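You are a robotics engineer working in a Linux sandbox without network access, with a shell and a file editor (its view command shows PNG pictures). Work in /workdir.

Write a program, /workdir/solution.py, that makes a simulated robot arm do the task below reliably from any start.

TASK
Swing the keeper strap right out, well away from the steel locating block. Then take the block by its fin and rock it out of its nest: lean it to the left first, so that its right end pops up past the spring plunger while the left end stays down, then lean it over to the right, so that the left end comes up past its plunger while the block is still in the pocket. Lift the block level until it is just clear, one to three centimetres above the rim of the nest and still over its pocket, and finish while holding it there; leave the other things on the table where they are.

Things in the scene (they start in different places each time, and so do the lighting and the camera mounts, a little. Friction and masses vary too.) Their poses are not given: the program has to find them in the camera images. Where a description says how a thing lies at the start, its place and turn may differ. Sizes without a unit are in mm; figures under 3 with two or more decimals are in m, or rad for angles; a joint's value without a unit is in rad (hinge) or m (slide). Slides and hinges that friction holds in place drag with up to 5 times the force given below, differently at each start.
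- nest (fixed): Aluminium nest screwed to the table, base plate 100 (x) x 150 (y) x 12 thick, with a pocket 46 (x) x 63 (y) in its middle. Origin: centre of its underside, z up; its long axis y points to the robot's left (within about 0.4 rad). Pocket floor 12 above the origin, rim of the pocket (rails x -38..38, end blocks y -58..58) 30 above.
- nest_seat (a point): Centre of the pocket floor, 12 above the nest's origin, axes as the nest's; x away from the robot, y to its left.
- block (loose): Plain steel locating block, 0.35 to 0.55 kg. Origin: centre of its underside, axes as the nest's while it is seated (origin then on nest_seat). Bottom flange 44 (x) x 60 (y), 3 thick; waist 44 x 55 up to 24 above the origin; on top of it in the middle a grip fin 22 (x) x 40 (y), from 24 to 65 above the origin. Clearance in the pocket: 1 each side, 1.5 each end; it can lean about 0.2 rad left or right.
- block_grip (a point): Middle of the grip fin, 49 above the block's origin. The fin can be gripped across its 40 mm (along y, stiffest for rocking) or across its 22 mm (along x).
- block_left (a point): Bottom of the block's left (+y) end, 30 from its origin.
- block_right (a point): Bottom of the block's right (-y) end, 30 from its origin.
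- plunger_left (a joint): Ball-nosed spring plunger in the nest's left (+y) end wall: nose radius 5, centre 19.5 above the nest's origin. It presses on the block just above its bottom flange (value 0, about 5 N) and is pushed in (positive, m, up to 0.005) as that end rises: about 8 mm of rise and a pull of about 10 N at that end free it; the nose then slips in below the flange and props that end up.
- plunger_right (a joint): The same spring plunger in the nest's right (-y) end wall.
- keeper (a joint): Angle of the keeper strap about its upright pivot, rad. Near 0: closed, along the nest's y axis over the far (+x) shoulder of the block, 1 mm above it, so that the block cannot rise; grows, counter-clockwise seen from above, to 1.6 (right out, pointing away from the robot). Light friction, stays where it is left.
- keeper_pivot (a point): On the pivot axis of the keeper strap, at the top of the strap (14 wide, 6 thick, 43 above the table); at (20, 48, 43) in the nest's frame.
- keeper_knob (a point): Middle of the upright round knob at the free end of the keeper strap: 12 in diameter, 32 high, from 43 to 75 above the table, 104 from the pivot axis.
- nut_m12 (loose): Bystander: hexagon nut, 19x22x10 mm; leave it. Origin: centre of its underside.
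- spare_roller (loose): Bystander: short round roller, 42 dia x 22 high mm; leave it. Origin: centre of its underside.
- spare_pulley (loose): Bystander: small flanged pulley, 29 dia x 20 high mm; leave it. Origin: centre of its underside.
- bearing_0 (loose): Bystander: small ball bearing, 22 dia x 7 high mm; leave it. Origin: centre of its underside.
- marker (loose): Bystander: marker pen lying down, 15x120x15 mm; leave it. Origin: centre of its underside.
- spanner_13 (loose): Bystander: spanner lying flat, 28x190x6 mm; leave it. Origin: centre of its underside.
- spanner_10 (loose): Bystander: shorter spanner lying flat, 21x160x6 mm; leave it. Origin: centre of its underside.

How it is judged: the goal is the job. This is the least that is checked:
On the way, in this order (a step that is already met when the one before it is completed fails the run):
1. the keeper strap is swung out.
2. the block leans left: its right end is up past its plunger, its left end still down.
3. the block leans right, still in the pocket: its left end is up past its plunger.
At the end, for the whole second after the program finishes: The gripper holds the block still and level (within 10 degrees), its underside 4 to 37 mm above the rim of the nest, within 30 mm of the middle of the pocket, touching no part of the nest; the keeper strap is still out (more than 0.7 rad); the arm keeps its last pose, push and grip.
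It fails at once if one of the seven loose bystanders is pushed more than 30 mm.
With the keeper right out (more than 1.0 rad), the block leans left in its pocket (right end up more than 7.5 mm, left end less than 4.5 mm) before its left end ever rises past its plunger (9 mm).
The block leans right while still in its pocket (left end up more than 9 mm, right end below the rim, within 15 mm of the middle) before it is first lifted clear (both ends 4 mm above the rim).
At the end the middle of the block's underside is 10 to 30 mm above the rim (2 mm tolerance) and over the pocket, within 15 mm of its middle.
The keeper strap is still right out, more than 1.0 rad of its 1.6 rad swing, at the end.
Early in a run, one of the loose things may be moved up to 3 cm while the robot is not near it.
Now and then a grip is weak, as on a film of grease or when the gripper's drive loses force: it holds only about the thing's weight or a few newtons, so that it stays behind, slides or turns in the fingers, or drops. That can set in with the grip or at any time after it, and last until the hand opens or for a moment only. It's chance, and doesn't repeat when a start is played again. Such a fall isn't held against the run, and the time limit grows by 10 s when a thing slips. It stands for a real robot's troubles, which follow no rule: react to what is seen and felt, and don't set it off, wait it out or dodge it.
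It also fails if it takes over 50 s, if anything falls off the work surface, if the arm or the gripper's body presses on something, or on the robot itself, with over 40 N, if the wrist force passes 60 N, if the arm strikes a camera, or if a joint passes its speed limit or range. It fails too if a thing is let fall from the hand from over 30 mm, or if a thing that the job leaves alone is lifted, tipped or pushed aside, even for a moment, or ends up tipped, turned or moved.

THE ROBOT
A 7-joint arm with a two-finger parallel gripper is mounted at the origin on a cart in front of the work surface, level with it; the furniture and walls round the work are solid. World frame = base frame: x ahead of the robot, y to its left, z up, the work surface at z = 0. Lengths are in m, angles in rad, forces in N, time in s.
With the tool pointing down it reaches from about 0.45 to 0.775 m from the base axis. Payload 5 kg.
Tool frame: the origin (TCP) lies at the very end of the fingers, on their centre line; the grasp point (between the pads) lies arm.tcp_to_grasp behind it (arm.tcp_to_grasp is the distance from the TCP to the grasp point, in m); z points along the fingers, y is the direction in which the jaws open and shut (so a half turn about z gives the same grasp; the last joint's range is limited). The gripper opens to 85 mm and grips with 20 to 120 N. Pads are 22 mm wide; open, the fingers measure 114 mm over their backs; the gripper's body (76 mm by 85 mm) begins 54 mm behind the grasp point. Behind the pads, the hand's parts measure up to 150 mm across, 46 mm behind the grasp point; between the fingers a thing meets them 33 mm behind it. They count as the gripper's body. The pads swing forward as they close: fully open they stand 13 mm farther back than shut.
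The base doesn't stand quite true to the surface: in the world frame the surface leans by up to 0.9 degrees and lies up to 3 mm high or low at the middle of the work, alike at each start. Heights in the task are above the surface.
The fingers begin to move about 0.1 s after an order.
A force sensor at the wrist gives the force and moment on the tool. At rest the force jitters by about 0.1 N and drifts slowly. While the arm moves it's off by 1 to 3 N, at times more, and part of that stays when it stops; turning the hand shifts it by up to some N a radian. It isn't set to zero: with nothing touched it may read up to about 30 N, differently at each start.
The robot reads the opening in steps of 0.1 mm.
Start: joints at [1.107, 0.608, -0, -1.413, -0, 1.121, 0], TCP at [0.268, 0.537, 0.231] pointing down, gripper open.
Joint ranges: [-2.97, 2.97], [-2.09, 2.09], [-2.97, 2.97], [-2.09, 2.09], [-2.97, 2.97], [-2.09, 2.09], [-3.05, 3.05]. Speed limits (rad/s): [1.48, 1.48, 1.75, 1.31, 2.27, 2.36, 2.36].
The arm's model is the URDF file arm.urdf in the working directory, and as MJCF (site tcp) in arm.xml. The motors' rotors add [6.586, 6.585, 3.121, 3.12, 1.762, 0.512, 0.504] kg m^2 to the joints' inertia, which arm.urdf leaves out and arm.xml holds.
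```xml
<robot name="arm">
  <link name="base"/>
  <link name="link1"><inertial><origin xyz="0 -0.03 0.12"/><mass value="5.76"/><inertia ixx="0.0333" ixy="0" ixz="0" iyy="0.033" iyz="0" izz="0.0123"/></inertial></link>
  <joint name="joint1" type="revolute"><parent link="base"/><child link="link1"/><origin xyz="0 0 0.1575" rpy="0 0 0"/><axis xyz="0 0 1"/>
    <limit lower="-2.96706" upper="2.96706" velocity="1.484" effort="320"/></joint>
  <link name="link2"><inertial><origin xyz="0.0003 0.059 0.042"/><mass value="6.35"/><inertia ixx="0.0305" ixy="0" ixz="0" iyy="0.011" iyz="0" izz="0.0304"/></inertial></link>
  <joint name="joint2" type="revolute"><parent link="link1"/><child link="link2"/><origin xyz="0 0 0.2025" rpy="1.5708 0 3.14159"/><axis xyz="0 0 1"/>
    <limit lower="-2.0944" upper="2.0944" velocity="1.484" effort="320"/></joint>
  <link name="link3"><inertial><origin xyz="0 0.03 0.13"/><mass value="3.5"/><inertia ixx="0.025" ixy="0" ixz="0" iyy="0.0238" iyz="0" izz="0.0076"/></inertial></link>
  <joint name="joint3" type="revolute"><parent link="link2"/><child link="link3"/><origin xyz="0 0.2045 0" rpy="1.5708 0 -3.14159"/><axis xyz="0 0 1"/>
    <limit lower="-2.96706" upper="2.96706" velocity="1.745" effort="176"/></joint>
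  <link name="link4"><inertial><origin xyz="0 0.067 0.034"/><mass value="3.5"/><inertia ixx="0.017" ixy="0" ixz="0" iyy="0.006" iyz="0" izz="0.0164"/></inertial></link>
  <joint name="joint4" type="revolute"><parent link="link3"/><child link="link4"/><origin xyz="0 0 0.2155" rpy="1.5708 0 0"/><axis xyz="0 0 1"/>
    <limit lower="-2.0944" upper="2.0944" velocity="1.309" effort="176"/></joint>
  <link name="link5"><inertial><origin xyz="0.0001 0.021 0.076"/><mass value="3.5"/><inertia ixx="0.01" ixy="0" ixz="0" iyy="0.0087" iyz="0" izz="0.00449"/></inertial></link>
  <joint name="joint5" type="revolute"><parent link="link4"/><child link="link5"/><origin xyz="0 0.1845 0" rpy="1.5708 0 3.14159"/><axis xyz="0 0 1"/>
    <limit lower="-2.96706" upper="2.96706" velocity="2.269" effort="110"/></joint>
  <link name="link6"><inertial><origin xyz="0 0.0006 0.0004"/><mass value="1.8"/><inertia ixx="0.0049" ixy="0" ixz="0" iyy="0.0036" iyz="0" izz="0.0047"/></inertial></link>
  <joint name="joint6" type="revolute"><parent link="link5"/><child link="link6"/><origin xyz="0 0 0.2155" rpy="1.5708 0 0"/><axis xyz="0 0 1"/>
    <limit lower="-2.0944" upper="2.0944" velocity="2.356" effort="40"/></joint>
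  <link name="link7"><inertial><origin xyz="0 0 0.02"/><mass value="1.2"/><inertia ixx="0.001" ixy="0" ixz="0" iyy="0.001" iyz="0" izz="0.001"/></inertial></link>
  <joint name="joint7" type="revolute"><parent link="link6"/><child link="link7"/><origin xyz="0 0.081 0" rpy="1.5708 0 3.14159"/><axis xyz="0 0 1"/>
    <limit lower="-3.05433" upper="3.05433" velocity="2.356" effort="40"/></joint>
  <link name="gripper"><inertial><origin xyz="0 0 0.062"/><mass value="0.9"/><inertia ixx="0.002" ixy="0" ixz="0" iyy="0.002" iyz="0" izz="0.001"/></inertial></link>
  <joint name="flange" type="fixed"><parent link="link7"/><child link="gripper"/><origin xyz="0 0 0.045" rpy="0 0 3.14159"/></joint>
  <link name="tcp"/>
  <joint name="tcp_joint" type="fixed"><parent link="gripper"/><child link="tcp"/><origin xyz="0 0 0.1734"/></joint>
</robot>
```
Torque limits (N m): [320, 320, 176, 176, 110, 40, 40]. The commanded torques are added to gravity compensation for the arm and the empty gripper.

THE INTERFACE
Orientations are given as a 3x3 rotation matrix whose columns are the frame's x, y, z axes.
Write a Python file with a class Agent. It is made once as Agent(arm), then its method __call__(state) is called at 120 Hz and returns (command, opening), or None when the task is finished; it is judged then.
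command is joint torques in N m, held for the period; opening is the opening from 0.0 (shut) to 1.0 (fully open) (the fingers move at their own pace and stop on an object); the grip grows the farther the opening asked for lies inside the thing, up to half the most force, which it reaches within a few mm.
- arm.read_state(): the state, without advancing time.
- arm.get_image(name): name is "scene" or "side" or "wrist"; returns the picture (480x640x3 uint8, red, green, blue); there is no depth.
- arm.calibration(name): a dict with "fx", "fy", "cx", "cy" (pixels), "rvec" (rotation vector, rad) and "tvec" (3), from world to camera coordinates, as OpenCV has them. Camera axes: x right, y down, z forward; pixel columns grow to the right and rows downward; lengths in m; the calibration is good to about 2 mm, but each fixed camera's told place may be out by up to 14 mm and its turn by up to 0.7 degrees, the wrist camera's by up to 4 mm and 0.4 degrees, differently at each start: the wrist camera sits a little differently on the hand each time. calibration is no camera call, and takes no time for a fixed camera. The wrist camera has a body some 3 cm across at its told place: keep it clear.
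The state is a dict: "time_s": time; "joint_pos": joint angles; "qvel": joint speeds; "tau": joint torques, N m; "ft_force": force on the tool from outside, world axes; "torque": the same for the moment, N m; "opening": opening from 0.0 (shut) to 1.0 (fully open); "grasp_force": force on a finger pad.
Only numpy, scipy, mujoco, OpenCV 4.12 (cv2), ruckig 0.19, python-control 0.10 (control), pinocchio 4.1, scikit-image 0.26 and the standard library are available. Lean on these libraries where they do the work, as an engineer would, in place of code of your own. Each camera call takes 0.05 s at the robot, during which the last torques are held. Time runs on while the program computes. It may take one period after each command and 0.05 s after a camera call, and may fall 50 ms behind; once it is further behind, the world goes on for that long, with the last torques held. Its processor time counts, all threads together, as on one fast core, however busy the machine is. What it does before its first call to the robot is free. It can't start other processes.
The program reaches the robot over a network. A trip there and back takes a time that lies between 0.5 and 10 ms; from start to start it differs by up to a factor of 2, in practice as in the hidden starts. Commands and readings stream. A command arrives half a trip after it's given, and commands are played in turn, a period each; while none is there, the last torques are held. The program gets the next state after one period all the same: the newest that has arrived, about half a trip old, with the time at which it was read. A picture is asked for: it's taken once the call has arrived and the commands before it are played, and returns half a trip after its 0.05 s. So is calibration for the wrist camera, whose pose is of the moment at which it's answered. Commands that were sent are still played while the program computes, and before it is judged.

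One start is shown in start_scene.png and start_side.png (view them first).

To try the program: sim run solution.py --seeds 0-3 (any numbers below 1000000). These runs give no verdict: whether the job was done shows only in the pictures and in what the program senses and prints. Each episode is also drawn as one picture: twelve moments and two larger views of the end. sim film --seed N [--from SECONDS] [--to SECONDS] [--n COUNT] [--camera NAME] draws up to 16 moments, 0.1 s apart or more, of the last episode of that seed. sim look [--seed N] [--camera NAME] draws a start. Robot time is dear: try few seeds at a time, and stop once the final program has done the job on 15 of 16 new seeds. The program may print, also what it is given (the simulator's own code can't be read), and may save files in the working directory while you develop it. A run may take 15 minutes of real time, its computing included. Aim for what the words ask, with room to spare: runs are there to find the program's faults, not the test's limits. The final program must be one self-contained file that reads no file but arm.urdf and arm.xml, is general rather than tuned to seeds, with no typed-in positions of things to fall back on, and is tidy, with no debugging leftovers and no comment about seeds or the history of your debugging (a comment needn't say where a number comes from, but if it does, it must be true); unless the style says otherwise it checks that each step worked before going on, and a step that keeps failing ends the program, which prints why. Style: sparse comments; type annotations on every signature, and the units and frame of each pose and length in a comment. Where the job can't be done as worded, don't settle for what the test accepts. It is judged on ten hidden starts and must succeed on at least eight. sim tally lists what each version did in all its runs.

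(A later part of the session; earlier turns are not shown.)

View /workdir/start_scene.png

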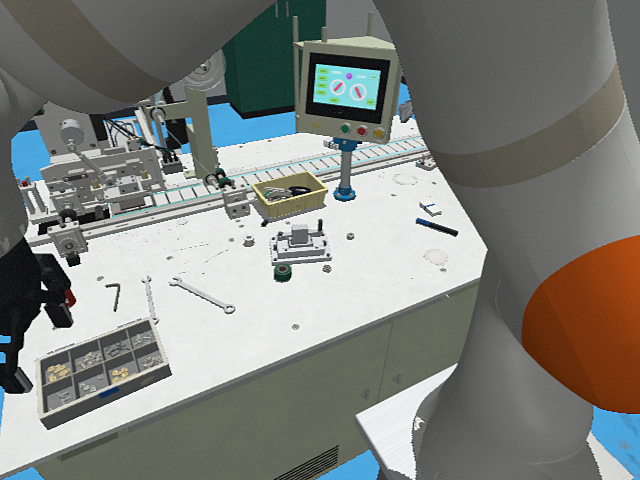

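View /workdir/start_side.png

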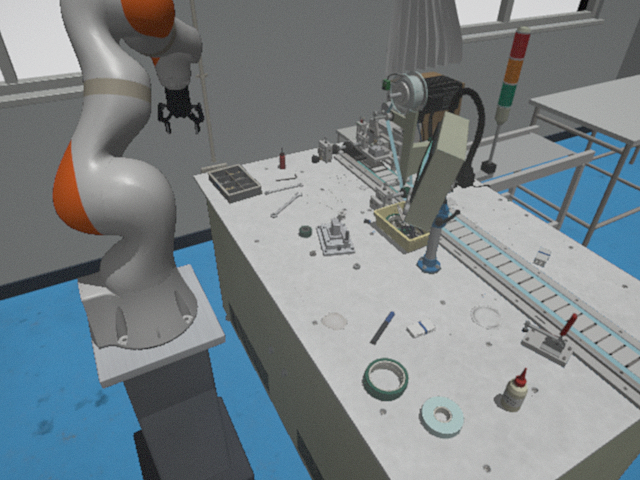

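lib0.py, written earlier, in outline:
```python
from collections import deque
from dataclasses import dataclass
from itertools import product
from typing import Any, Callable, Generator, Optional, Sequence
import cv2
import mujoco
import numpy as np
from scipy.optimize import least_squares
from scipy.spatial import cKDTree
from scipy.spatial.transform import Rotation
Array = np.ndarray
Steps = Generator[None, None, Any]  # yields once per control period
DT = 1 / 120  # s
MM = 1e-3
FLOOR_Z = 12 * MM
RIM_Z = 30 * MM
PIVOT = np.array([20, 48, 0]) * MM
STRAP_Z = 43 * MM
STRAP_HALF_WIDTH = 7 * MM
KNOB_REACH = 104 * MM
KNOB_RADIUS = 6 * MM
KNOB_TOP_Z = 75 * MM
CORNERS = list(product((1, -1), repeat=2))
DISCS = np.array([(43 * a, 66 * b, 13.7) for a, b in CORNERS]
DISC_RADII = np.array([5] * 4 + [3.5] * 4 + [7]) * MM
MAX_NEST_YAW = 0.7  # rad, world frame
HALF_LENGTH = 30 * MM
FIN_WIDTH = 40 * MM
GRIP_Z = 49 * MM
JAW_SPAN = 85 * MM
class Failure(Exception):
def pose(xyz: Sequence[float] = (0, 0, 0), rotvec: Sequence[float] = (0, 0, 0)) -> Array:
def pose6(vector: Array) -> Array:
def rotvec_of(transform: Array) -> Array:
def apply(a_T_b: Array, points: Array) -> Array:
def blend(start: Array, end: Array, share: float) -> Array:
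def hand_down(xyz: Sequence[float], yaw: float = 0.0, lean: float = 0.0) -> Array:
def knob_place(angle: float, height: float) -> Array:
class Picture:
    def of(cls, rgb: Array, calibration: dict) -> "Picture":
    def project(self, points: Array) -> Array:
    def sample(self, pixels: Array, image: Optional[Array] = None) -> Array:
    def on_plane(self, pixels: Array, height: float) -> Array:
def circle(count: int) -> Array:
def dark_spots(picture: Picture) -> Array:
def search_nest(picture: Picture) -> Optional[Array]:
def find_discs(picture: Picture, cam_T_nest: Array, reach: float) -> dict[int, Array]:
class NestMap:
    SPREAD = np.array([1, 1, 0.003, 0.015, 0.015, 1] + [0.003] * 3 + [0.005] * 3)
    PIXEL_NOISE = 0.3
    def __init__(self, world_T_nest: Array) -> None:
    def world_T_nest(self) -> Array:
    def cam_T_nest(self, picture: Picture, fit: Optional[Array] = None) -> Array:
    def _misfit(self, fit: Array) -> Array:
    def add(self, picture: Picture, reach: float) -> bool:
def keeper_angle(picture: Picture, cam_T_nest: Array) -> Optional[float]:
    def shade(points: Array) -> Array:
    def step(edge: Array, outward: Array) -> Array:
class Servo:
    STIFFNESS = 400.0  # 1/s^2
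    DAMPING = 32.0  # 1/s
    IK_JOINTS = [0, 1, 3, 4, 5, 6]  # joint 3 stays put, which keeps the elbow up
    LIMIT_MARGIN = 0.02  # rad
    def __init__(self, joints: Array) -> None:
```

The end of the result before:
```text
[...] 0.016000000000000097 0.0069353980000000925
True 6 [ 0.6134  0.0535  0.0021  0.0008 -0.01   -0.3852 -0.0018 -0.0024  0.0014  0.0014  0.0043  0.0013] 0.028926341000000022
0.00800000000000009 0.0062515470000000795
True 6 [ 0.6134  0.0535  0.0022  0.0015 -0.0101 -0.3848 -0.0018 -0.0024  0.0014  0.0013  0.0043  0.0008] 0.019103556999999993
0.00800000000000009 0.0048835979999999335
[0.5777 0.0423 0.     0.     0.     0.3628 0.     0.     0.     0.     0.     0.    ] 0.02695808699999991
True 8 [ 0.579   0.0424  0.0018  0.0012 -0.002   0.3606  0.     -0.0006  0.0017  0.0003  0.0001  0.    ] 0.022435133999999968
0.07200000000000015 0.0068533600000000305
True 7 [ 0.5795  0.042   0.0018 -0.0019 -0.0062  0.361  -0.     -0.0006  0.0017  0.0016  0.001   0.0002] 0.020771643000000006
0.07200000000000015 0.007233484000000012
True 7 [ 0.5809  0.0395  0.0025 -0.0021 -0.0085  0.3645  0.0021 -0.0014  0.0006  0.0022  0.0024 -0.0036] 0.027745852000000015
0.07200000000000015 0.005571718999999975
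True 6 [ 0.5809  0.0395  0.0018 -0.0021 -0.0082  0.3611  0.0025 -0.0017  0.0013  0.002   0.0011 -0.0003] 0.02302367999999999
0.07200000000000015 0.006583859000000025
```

```bash
cd /workdir; cat > t2.py <<'E'
from lib0 import *
np.set_printoptions(precision=3,suppress=True,linewidth=170)
q0=np.array([1.107,0.608,0,-1.413,0,1.121,0]);lim=np.array([1.48,1.48,1.75,1.31,2.27,2.36,2.36])
A=np.array([.625,-.224,.23]);e1=np.array([.173,.166,0]);e2=np.array([.029,-.032,.21]);e3=np.array([.05,-.052,-.012])
PP=np.array([A+a*e1+b*e2+c*e3 for a in np.linspace(0,1,25) for b in np.linspace(0,1,22) for c in (0,.5,1)]);tree=cKDTree(PP)
def clear(s):
    T=s.goal;pts=[((0,0,-.1),.05),((0,0,-.17),.05),((0,0,-.23),.055),((0,0,-.3),.085),((.084,-.018,-.143),.02),((0,.05,-.065),.025),((0,-.05,-.065),.025)]
    return min(tree.query(apply(T,np.array(p)))[0]-r for p,r in pts)
def go(s,path,T,name,out):
    n=round(T/DT);Q=[s.path[-1]];c=1
    for i in range(1,n+1):
        u=i/n;s.goal=path(u**3*(10-15*u+6*u*u));s.path.append(s._joint_goal());Q.append(s.path[-1])
        if i%12==0:c=min(c,clear(s))
    Q=np.array(Q);out.append(f'{name} v{(abs(np.diff(Q,axis=0))/DT/lim).max():.2f} m{(s.model.jnt_range[:,1]-abs(Q)).min():.2f}/{(s.model.jnt_range[:,1]-abs(Q)).min(0).argmin()+1} c{c*1e3:.0f}')
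for x,y,w in [(.44,0,.4),(.44,0,-.4),(.44,.18,-.4),(.44,.18,.4),(.45,-.21,.4),(.46,-.21,-.4),(.58,-.08,.4),(.58,-.08,-.4),(.62,.18,.4),(.62,.1,-.4)]:
    s=Servo(q0);o=[];N=pose((x,y,0),(0,0,w))
    def mv(g,T,n):a=s.goal;go(s,lambda u:blend(a,g,u),T,n,o)
    mv(hand_down((.48,0,.37),0,-.33),2.6,'srv');mv(N@hand_down((.01,0,.13)),1.6,'ovr')
    K=lambda a,z=.056:N@hand_down(knob_place(a,z),np.pi/2+a/2,.3)
    mv(K(0)@pose((0,0,-.06)),1.8,'hov');mv(K(0),1,'dn');go(s,lambda u:K(1.57*u),2.5,'sw',o);mv(K(1.57)@pose((0,0,-.06)),.8,'up')
    B=lambda y,z,r:N@pose((0,y,FLOOR_Z+z),(r,0,0))@hand_down((0,0,.031))
    mv(B(0,.055,0),2.5,'bk');mv(B(0,0,0),1,'dn');mv(B(0,.005,-.185),1.8,'L');mv(B(0,.015,.13),2.2,'R')
    print(x,y,w,' | '.join(o))
E
python3 t2.py
```

```text
0.44 0 0.4 srv v0.62 m0.14/4 c251 | ovr v0.38 m0.12/4 c214 | hov v0.45 m0.10/4 c206 | dn v0.17 m0.10/4 c220 | sw v0.21 m0.11/4 c214 | up v0.22 m0.14/4 c277 | bk v0.52 m0.09/4 c227 | dn v0.16 m0.08/4 c222 | L v0.24 m0.03/4 c222 | R v0.30 m0.03/4 c185
0.44 0 -0.4 srv v0.62 m0.14/4 c251 | ovr v0.38 m0.12/4 c195 | hov v0.53 m0.13/4 c195 | dn v0.14 m0.18/4 c200 | sw v0.21 m0.18/4 c175 | up v0.17 m0.40/4 c185 | bk v0.58 m0.09/4 c184 | dn v0.16 m0.08/4 c200 | L v0.16 m0.09/4 c204 | R v0.26 m0.04/4 c193
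0.44 0.18 -0.4 srv v0.62 m0.14/4 c251 | ovr v0.44 m0.16/4 c251 | hov v0.59 m0.23/4 c323 | dn v0.11 m0.30/4 c327 | sw v0.21 m0.30/4 c297 | up v0.15 m0.59/4 c311 | bk v0.63 m0.19/4 c311 | dn v0.14 m0.19/4 c330 | L v0.11 m0.19/4 c332 | R v0.19 m0.10/4 c322
0.44 0.18 0.4 srv v0.62 m0.14/4 c251 | ovr v0.45 m0.15/4 c251 | hov v0.50 m0.23/4 c335 | dn v0.14 m0.25/4 c346 | sw v0.21 m0.25/4 c340 | up v0.19 m0.39/4 c405 | bk v0.56 m0.19/4 c354 | dn v0.14 m0.19/4 c349 | L v0.18 m0.19/4 c349 | R v0.26 m0.19/4 c312
0.45 -0.21 0.4 srv v0.62 m0.14/4 c251 | ovr v0.47 m0.17/4 c103 | hov v0.48 m0.19/4 c86 | dn v0.17 m0.19/4 c94 | sw v0.26 m0.18/4 c80 | up v0.23 m0.13/4 c124 | bk v0.60 m0.13/4 c100 | dn v0.14 m0.25/4 c102 | L v0.19 m0.12/4 c106 | R v0.22 m0.12/4 c88
0.46 -0.21 -0.4 srv v0.62 m0.14/4 c251 | ovr v0.49 m0.18/4 c57 | hov v0.52 m0.33/4 c51 | dn v0.13 m0.34/4 c71 | sw v0.22 m0.35/4 c19 | up v0.18 m0.48/4 c26 | bk v0.58 m0.29/4 c26 | dn v0.14 m0.28/4 c61 | L v0.17 m0.28/4 c66 | R v0.24 m0.28/4 c65
0.58 -0.08 0.4 srv v0.62 m0.14/4 c251 | ovr v0.57 m0.21/4 c67 | hov v0.53 m0.53/4 c58 | dn v0.14 m0.53/4 c71 | sw v0.23 m0.55/4 c69 | up v0.19 m0.53/4 c128 | bk v0.60 m0.53/4 c81 | dn v0.12 m0.54/4 c70 | L v0.14 m0.45/4 c70 | R v0.18 m0.45/4 c33
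0.58 -0.08 -0.4 srv v0.62 m0.14/4 c251 | ovr v0.57 m0.21/4 c43 | hov v0.57 m0.59/4 c43 | dn v0.10 m0.64/4 c59 | sw v0.23 m0.64/4 c24 | up v0.15 m0.88/4 c37 | bk v0.63 m0.55/4 c37 | dn v0.12 m0.54/4 c45 | L v0.11 m0.54/4 c59 | R v0.17 m0.51/4 c43
0.62 0.18 0.4 srv v0.62 m0.14/4 c251 | ovr v0.67 m0.21/4 c218 | hov v0.57 m0.82/4 c218 | dn v0.11 m0.83/4 c228 | sw v0.23 m0.83/4 c227 | up v0.17 m0.94/7 c306 | bk v0.63 m0.77/4 c233 | dn v0.11 m0.77/4 c229 | L v0.11 m0.75/4 c229 | R v0.16 m0.75/4 c191
0.62 0.1 -0.4 srv v0.62 m0.14/4 c251 | ovr v0.64 m0.21/4 c147 | hov v0.61 m0.74/4 c145 | dn v0.09 m0.83/4 c149 | sw v0.26 m0.83/4 c130 | up v0.13 m0.93/2 c154 | bk v0.67 m0.70/4 c145 | dn v0.11 m0.70/4 c150 | L v0.11 m0.70/4 c156 | R v0.14 m0.62/4 c141
```

```bash
cd /workdir; cat part_a.py part_c.py part_d0.py tail.py > dev.py; sim run dev.py --seeds 1; sim run dev.py --seeds 25
cat > plot.py <<'E'
import pickle,sys,numpy as np,cv2
import matplotlib; matplotlib.use('Agg'); import matplotlib.pyplot as plt
from lib0 import *
d=pickle.load(open(sys.argv[1],'rb'));L=d['log'];N=pose6(d['fit']);Ni=np.linalg.inv(N)
t=np.array([l['time_s'] for l in L]);g=lambda k:np.array([l[k] for l in L]);t0=float(sys.argv[2]) if len(sys.argv)>2 else 0;k=t>t0;i0=k.argmax()
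f,a=plt.subplots(6,1,figsize=(17,14),sharex=True)
T=Ni@g('tool');G=Ni@g('goal');G=np.r_[G[:2],G[:-2]]
a[0].plot(t[k],((T-G)[:,:3,3]*1e3)[k]);a[0].set_title('err mm');a[0].set_ylim(-4,4)
a[1].plot(t[k],((g('ft_force')-g('ft_force')[i0])@N[:3,:3])[k]);a[1].set_title('F')
a[2].plot(t[k],((g('torque')-g('torque')[i0])@N[:3,:3])[k]);a[2].set_title('M')
a[3].plot(t[k],g('opening')[k]*85,t[k],g('grasp_force')[k]);a[3].set_title('gap, grip')
a[4].plot(t[k],T[k,2,3]*1e3,t[k],T[k,1,2]*100);a[5].plot(t[k],g('cpu')[k])
for x in a:x.grid()
plt.tight_layout();plt.savefig('g.png')
V=[v['img'][:,:,::-1] for v in d['views']]
while len(V)%3:V.append(V[0]*0)
cv2.imwrite('m.png',np.vstack([np.hstack(V[i:i+3]) for i in range(0,len(V),3)]))
E
python3 plot.py $(ls -t data/r_* | sed -n 2p) 6
```

View /workdir/m.png

View /workdir/g.png

```text
seed 1: ran (25.35 s)
  peaks (forces smoothed over 0.04 s; joint_speed as a share of its limit): {'wrist_N': 18.85, 'joint_speed': 0.62}
  printed:
    True [ 0.578   0.0428  0.0014 -0.0007 -0.0087  0.3613  0.     -0.      0.0014 -0.0012  0.0002  0.    ]
    True [ 0.5804  0.0403  0.0022 -0.0054 -0.0085  0.361   0.001  -0.002   0.0009 -0.0004  0.0029  0.0001]
    0.07600000000000015
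    False [ 0.5804  0.0403  0.0022 -0.0054 -0.0085  0.361   0.001  -0.002   0.0009 -0.0004  0.0029  0.0001]
    0.06000000000000014
    False [ 0.5804  0.0403  0.0022 -0.0054 -0.0085  0.361   0.001  -0.002   0.0009 -0.0004  0.0029  0.0001]
    1.5320000000000014
    True [ 0.5814  0.0404  0.0022 -0.0042 -0.0096  0.3604  0.0018 -0.0028  0.0005 -0.0001  0.0013  0.0005]
    1.5760000000000014
    data/r_14916_1767.pkl
seed 1 drawn, picture: /workdir/pics/film_4_1.png
1 run
seed 25: ran (25.43 s, 0.07 s of it while the program computed)
  peaks (forces smoothed over 0.04 s; joint_speed as a share of its limit): {'wrist_N': 20.65, 'joint_speed': 0.62}
  printed:
    True [ 0.5032 -0.2072  0.0006  0.0015 -0.0118 -0.1024  0.     -0.      0.0006 -0.0012 -0.0003 -0.    ]
    True [ 0.5034 -0.2092  0.0024 -0.0038 -0.0087 -0.1045 -0.0005 -0.0019  0.0003 -0.0035  0.0046  0.0019]
    0.08800000000000016
    False [ 0.5034 -0.2092  0.0024 -0.0038 -0.0087 -0.1045 -0.0005 -0.0019  0.0003 -0.0035  0.0046  0.0019]
    0.06400000000000014
    False [ 0.5034 -0.2092  0.0024 -0.0038 -0.0087 -0.1045 -0.0005 -0.0019  0.0003 -0.0035  0.0046  0.0019]
    1.5200000000000014
    True [ 0.5034 -0.2091  0.0023 -0.0033 -0.01   -0.1051 -0.0005 -0.0018  0.0004 -0.0031  0.0045  0.0026]
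    1.5640000000000014
    data/r_14959_1786.pkl
seed 25 drawn, picture: /workdir/pics/film_5_25.png
1 run
```

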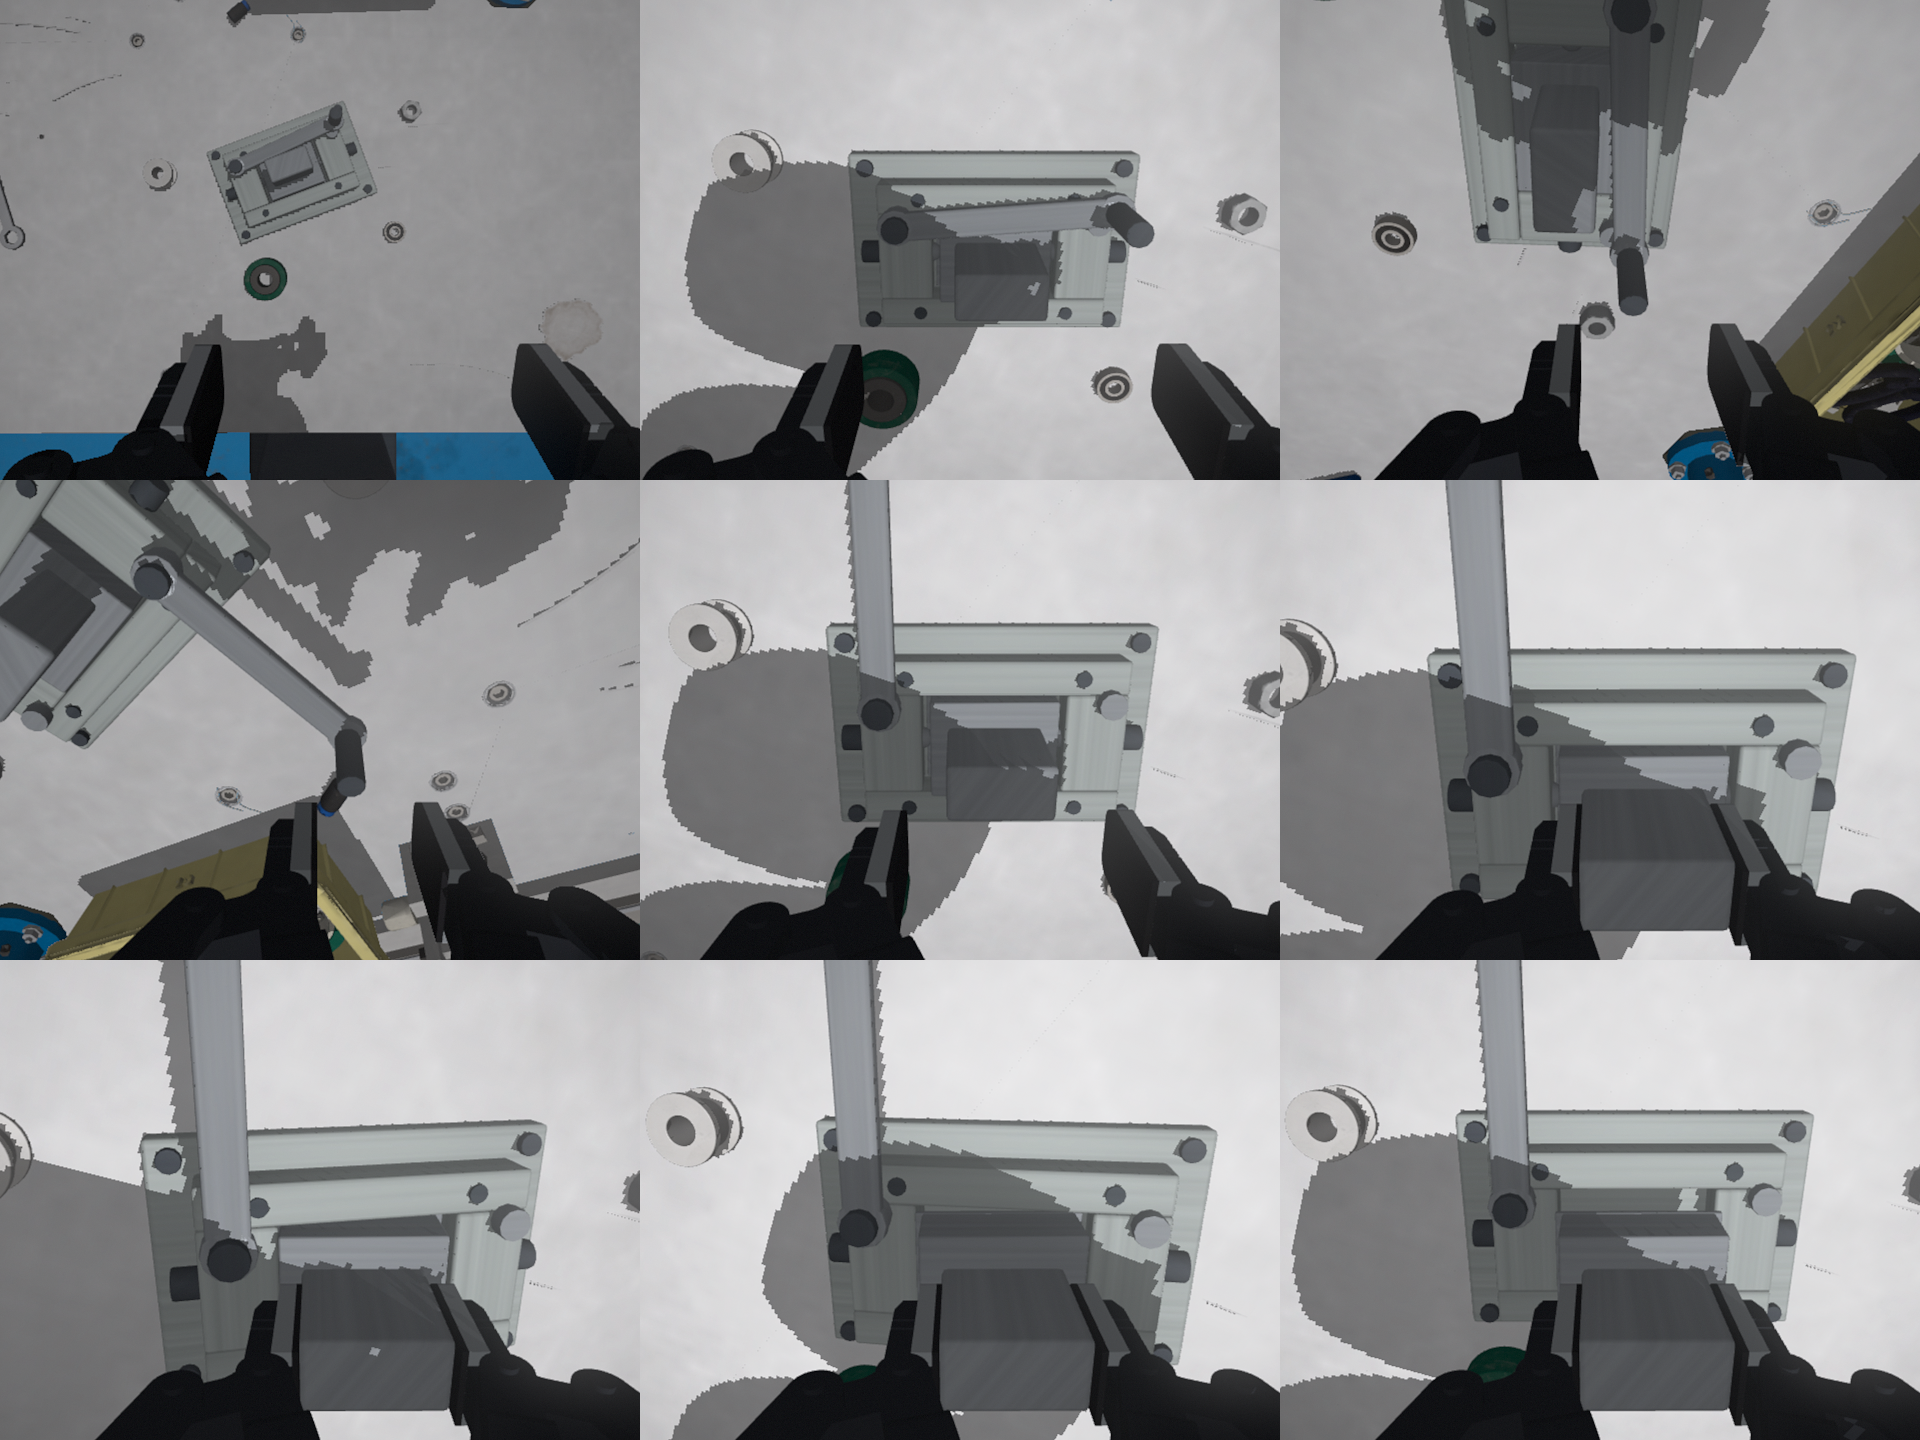

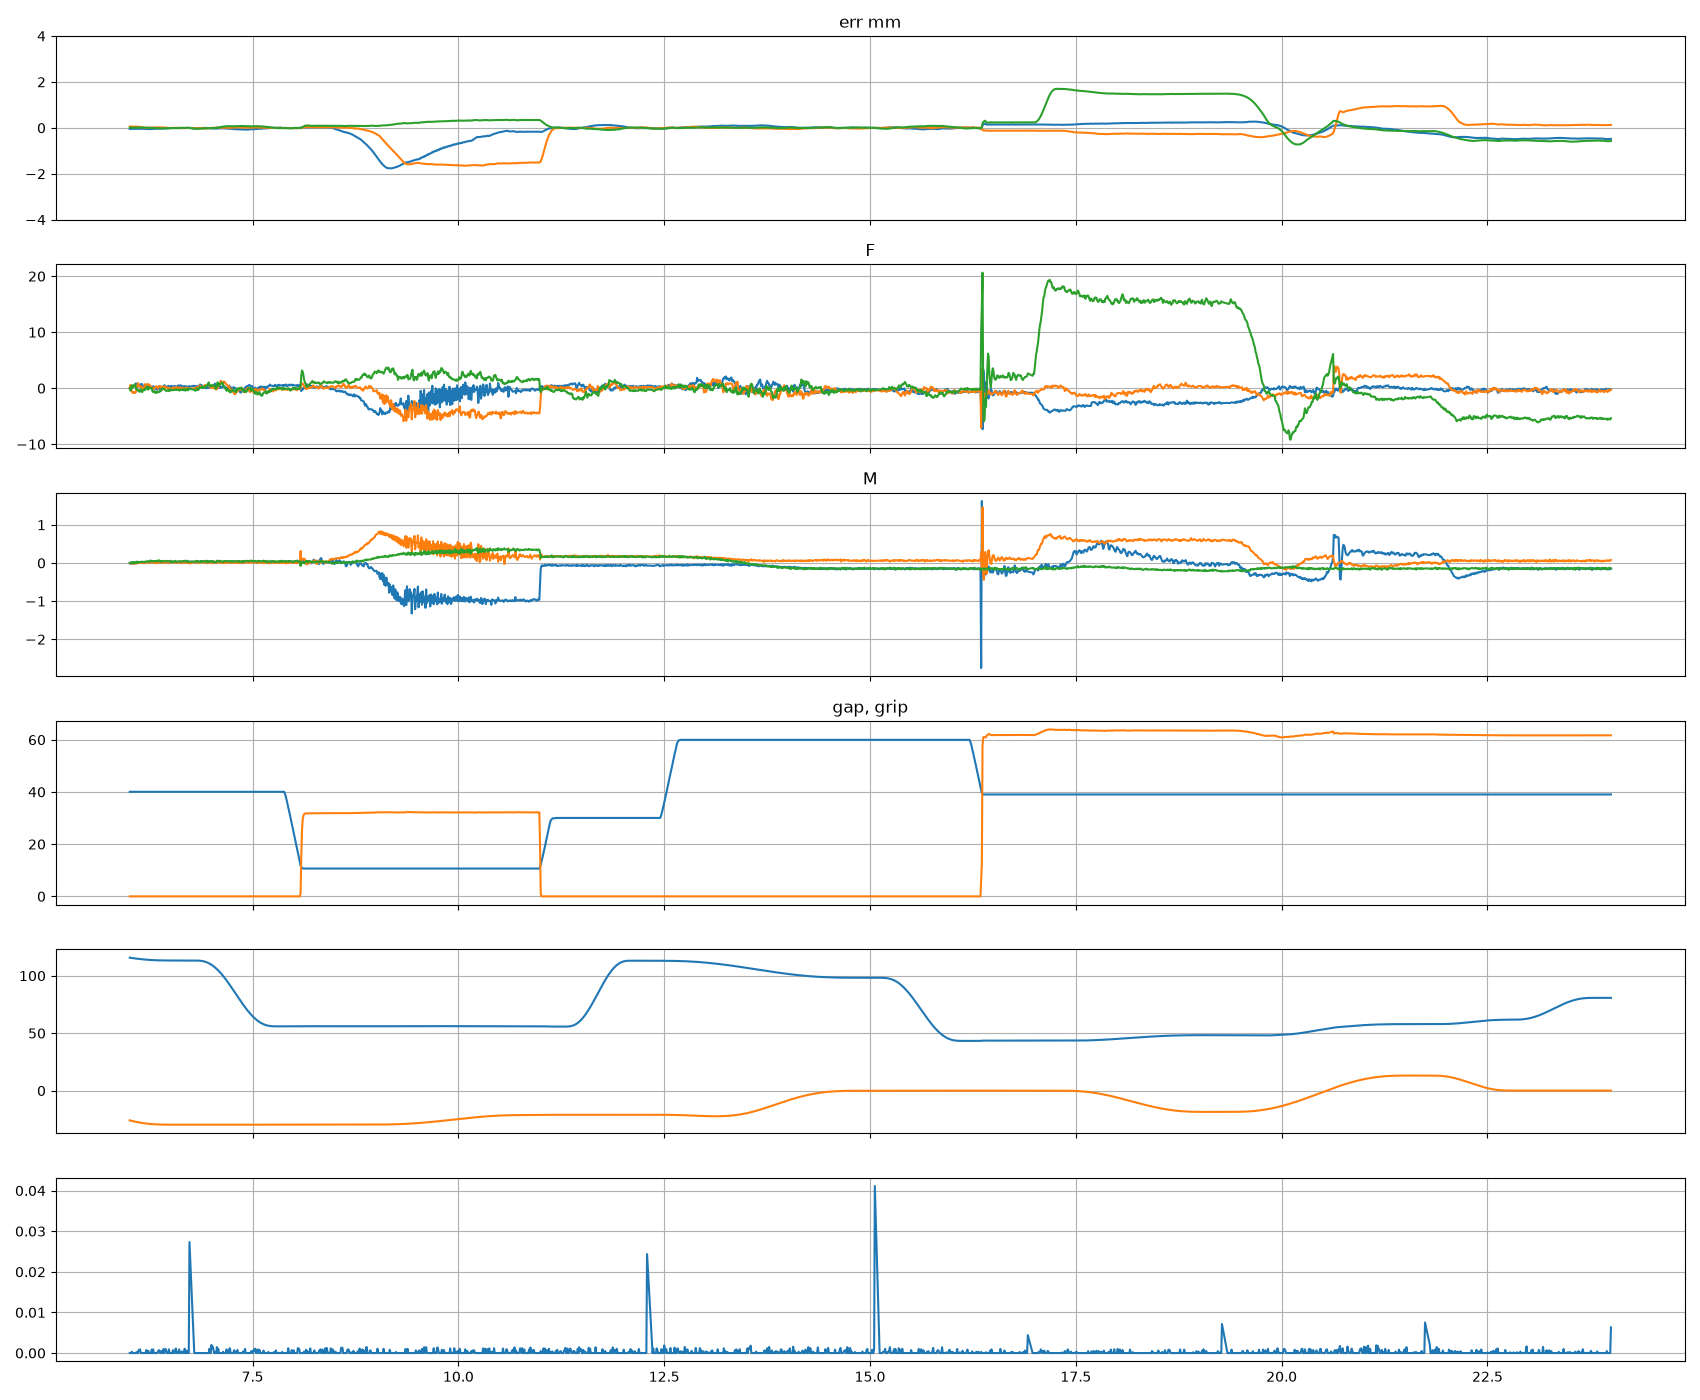

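```bash
cd /workdir; python3 plot.py $(ls -t data/r_* | sed -n 1p) 6; sim film --seed 25 --from 6 --to 23 --n 12 --camera side
```

View /workdir/m.png

View /workdir/g.png

```text
picture: /workdir/pics/part_0_25.png
```

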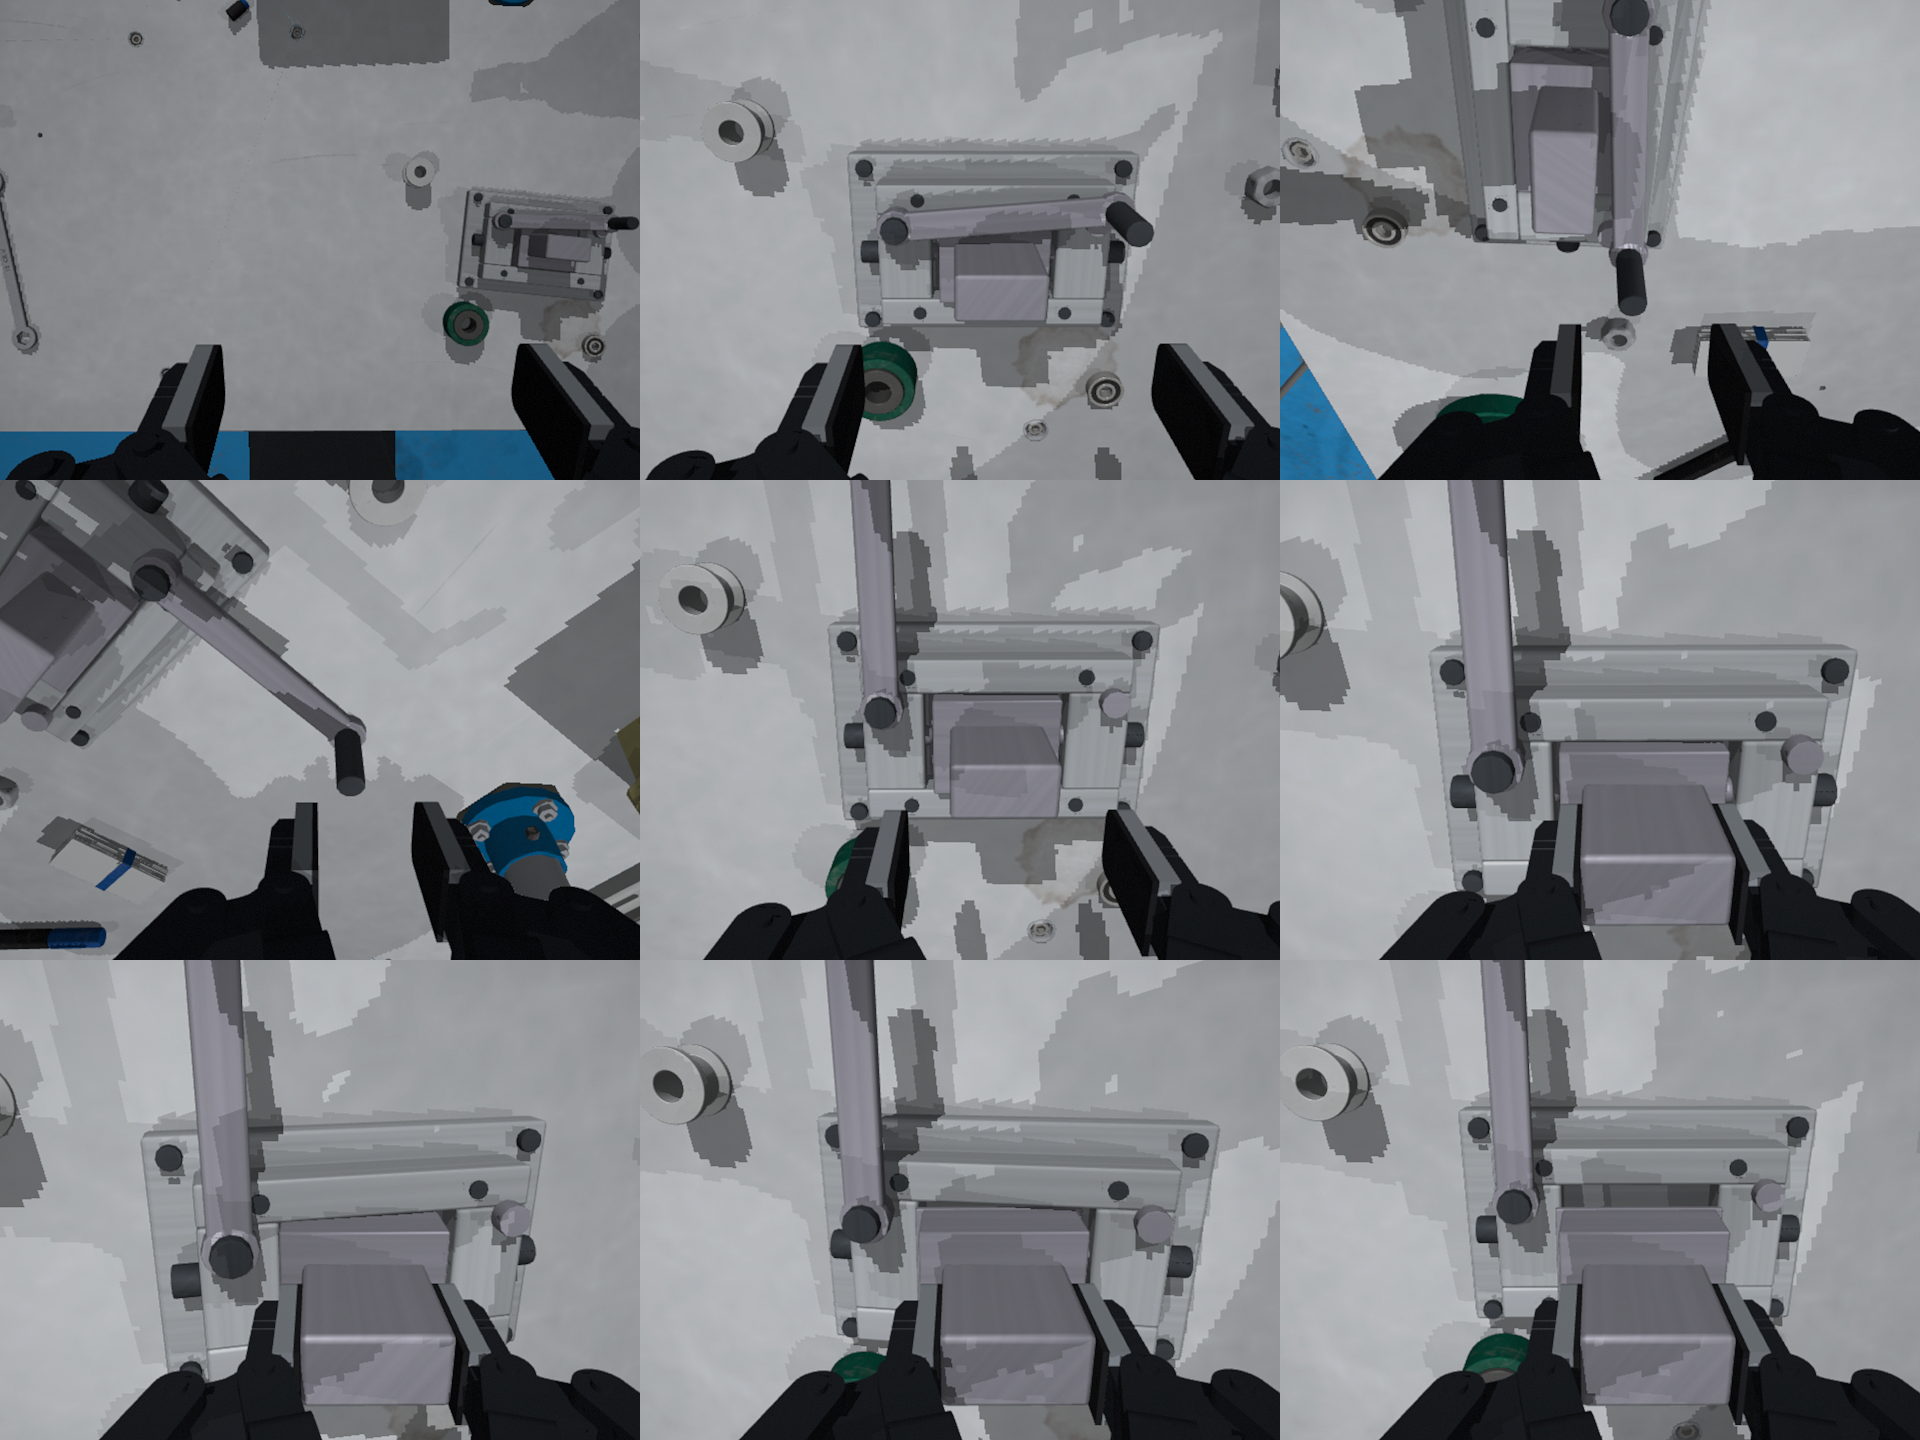

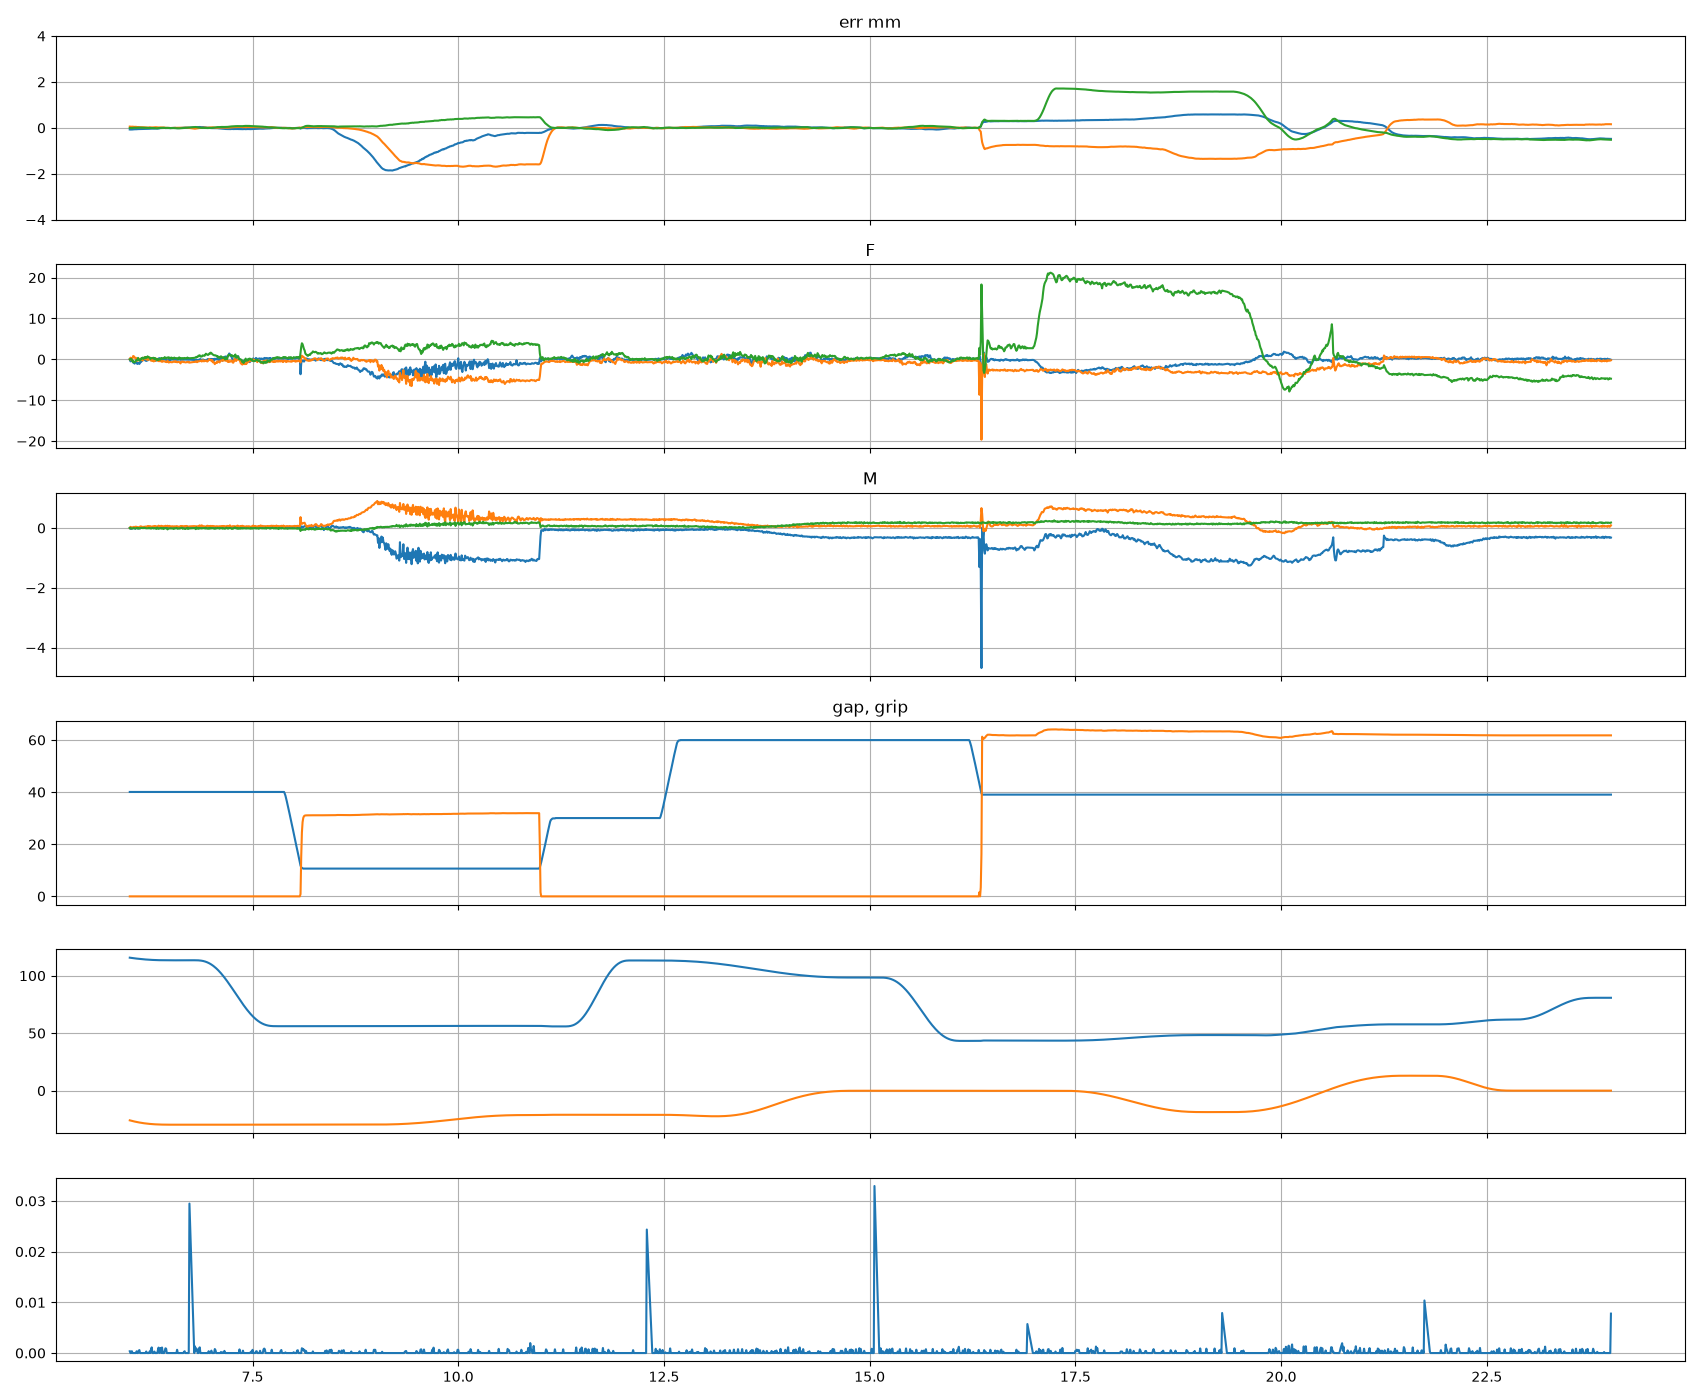

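View /workdir/pics/part_0_25.png

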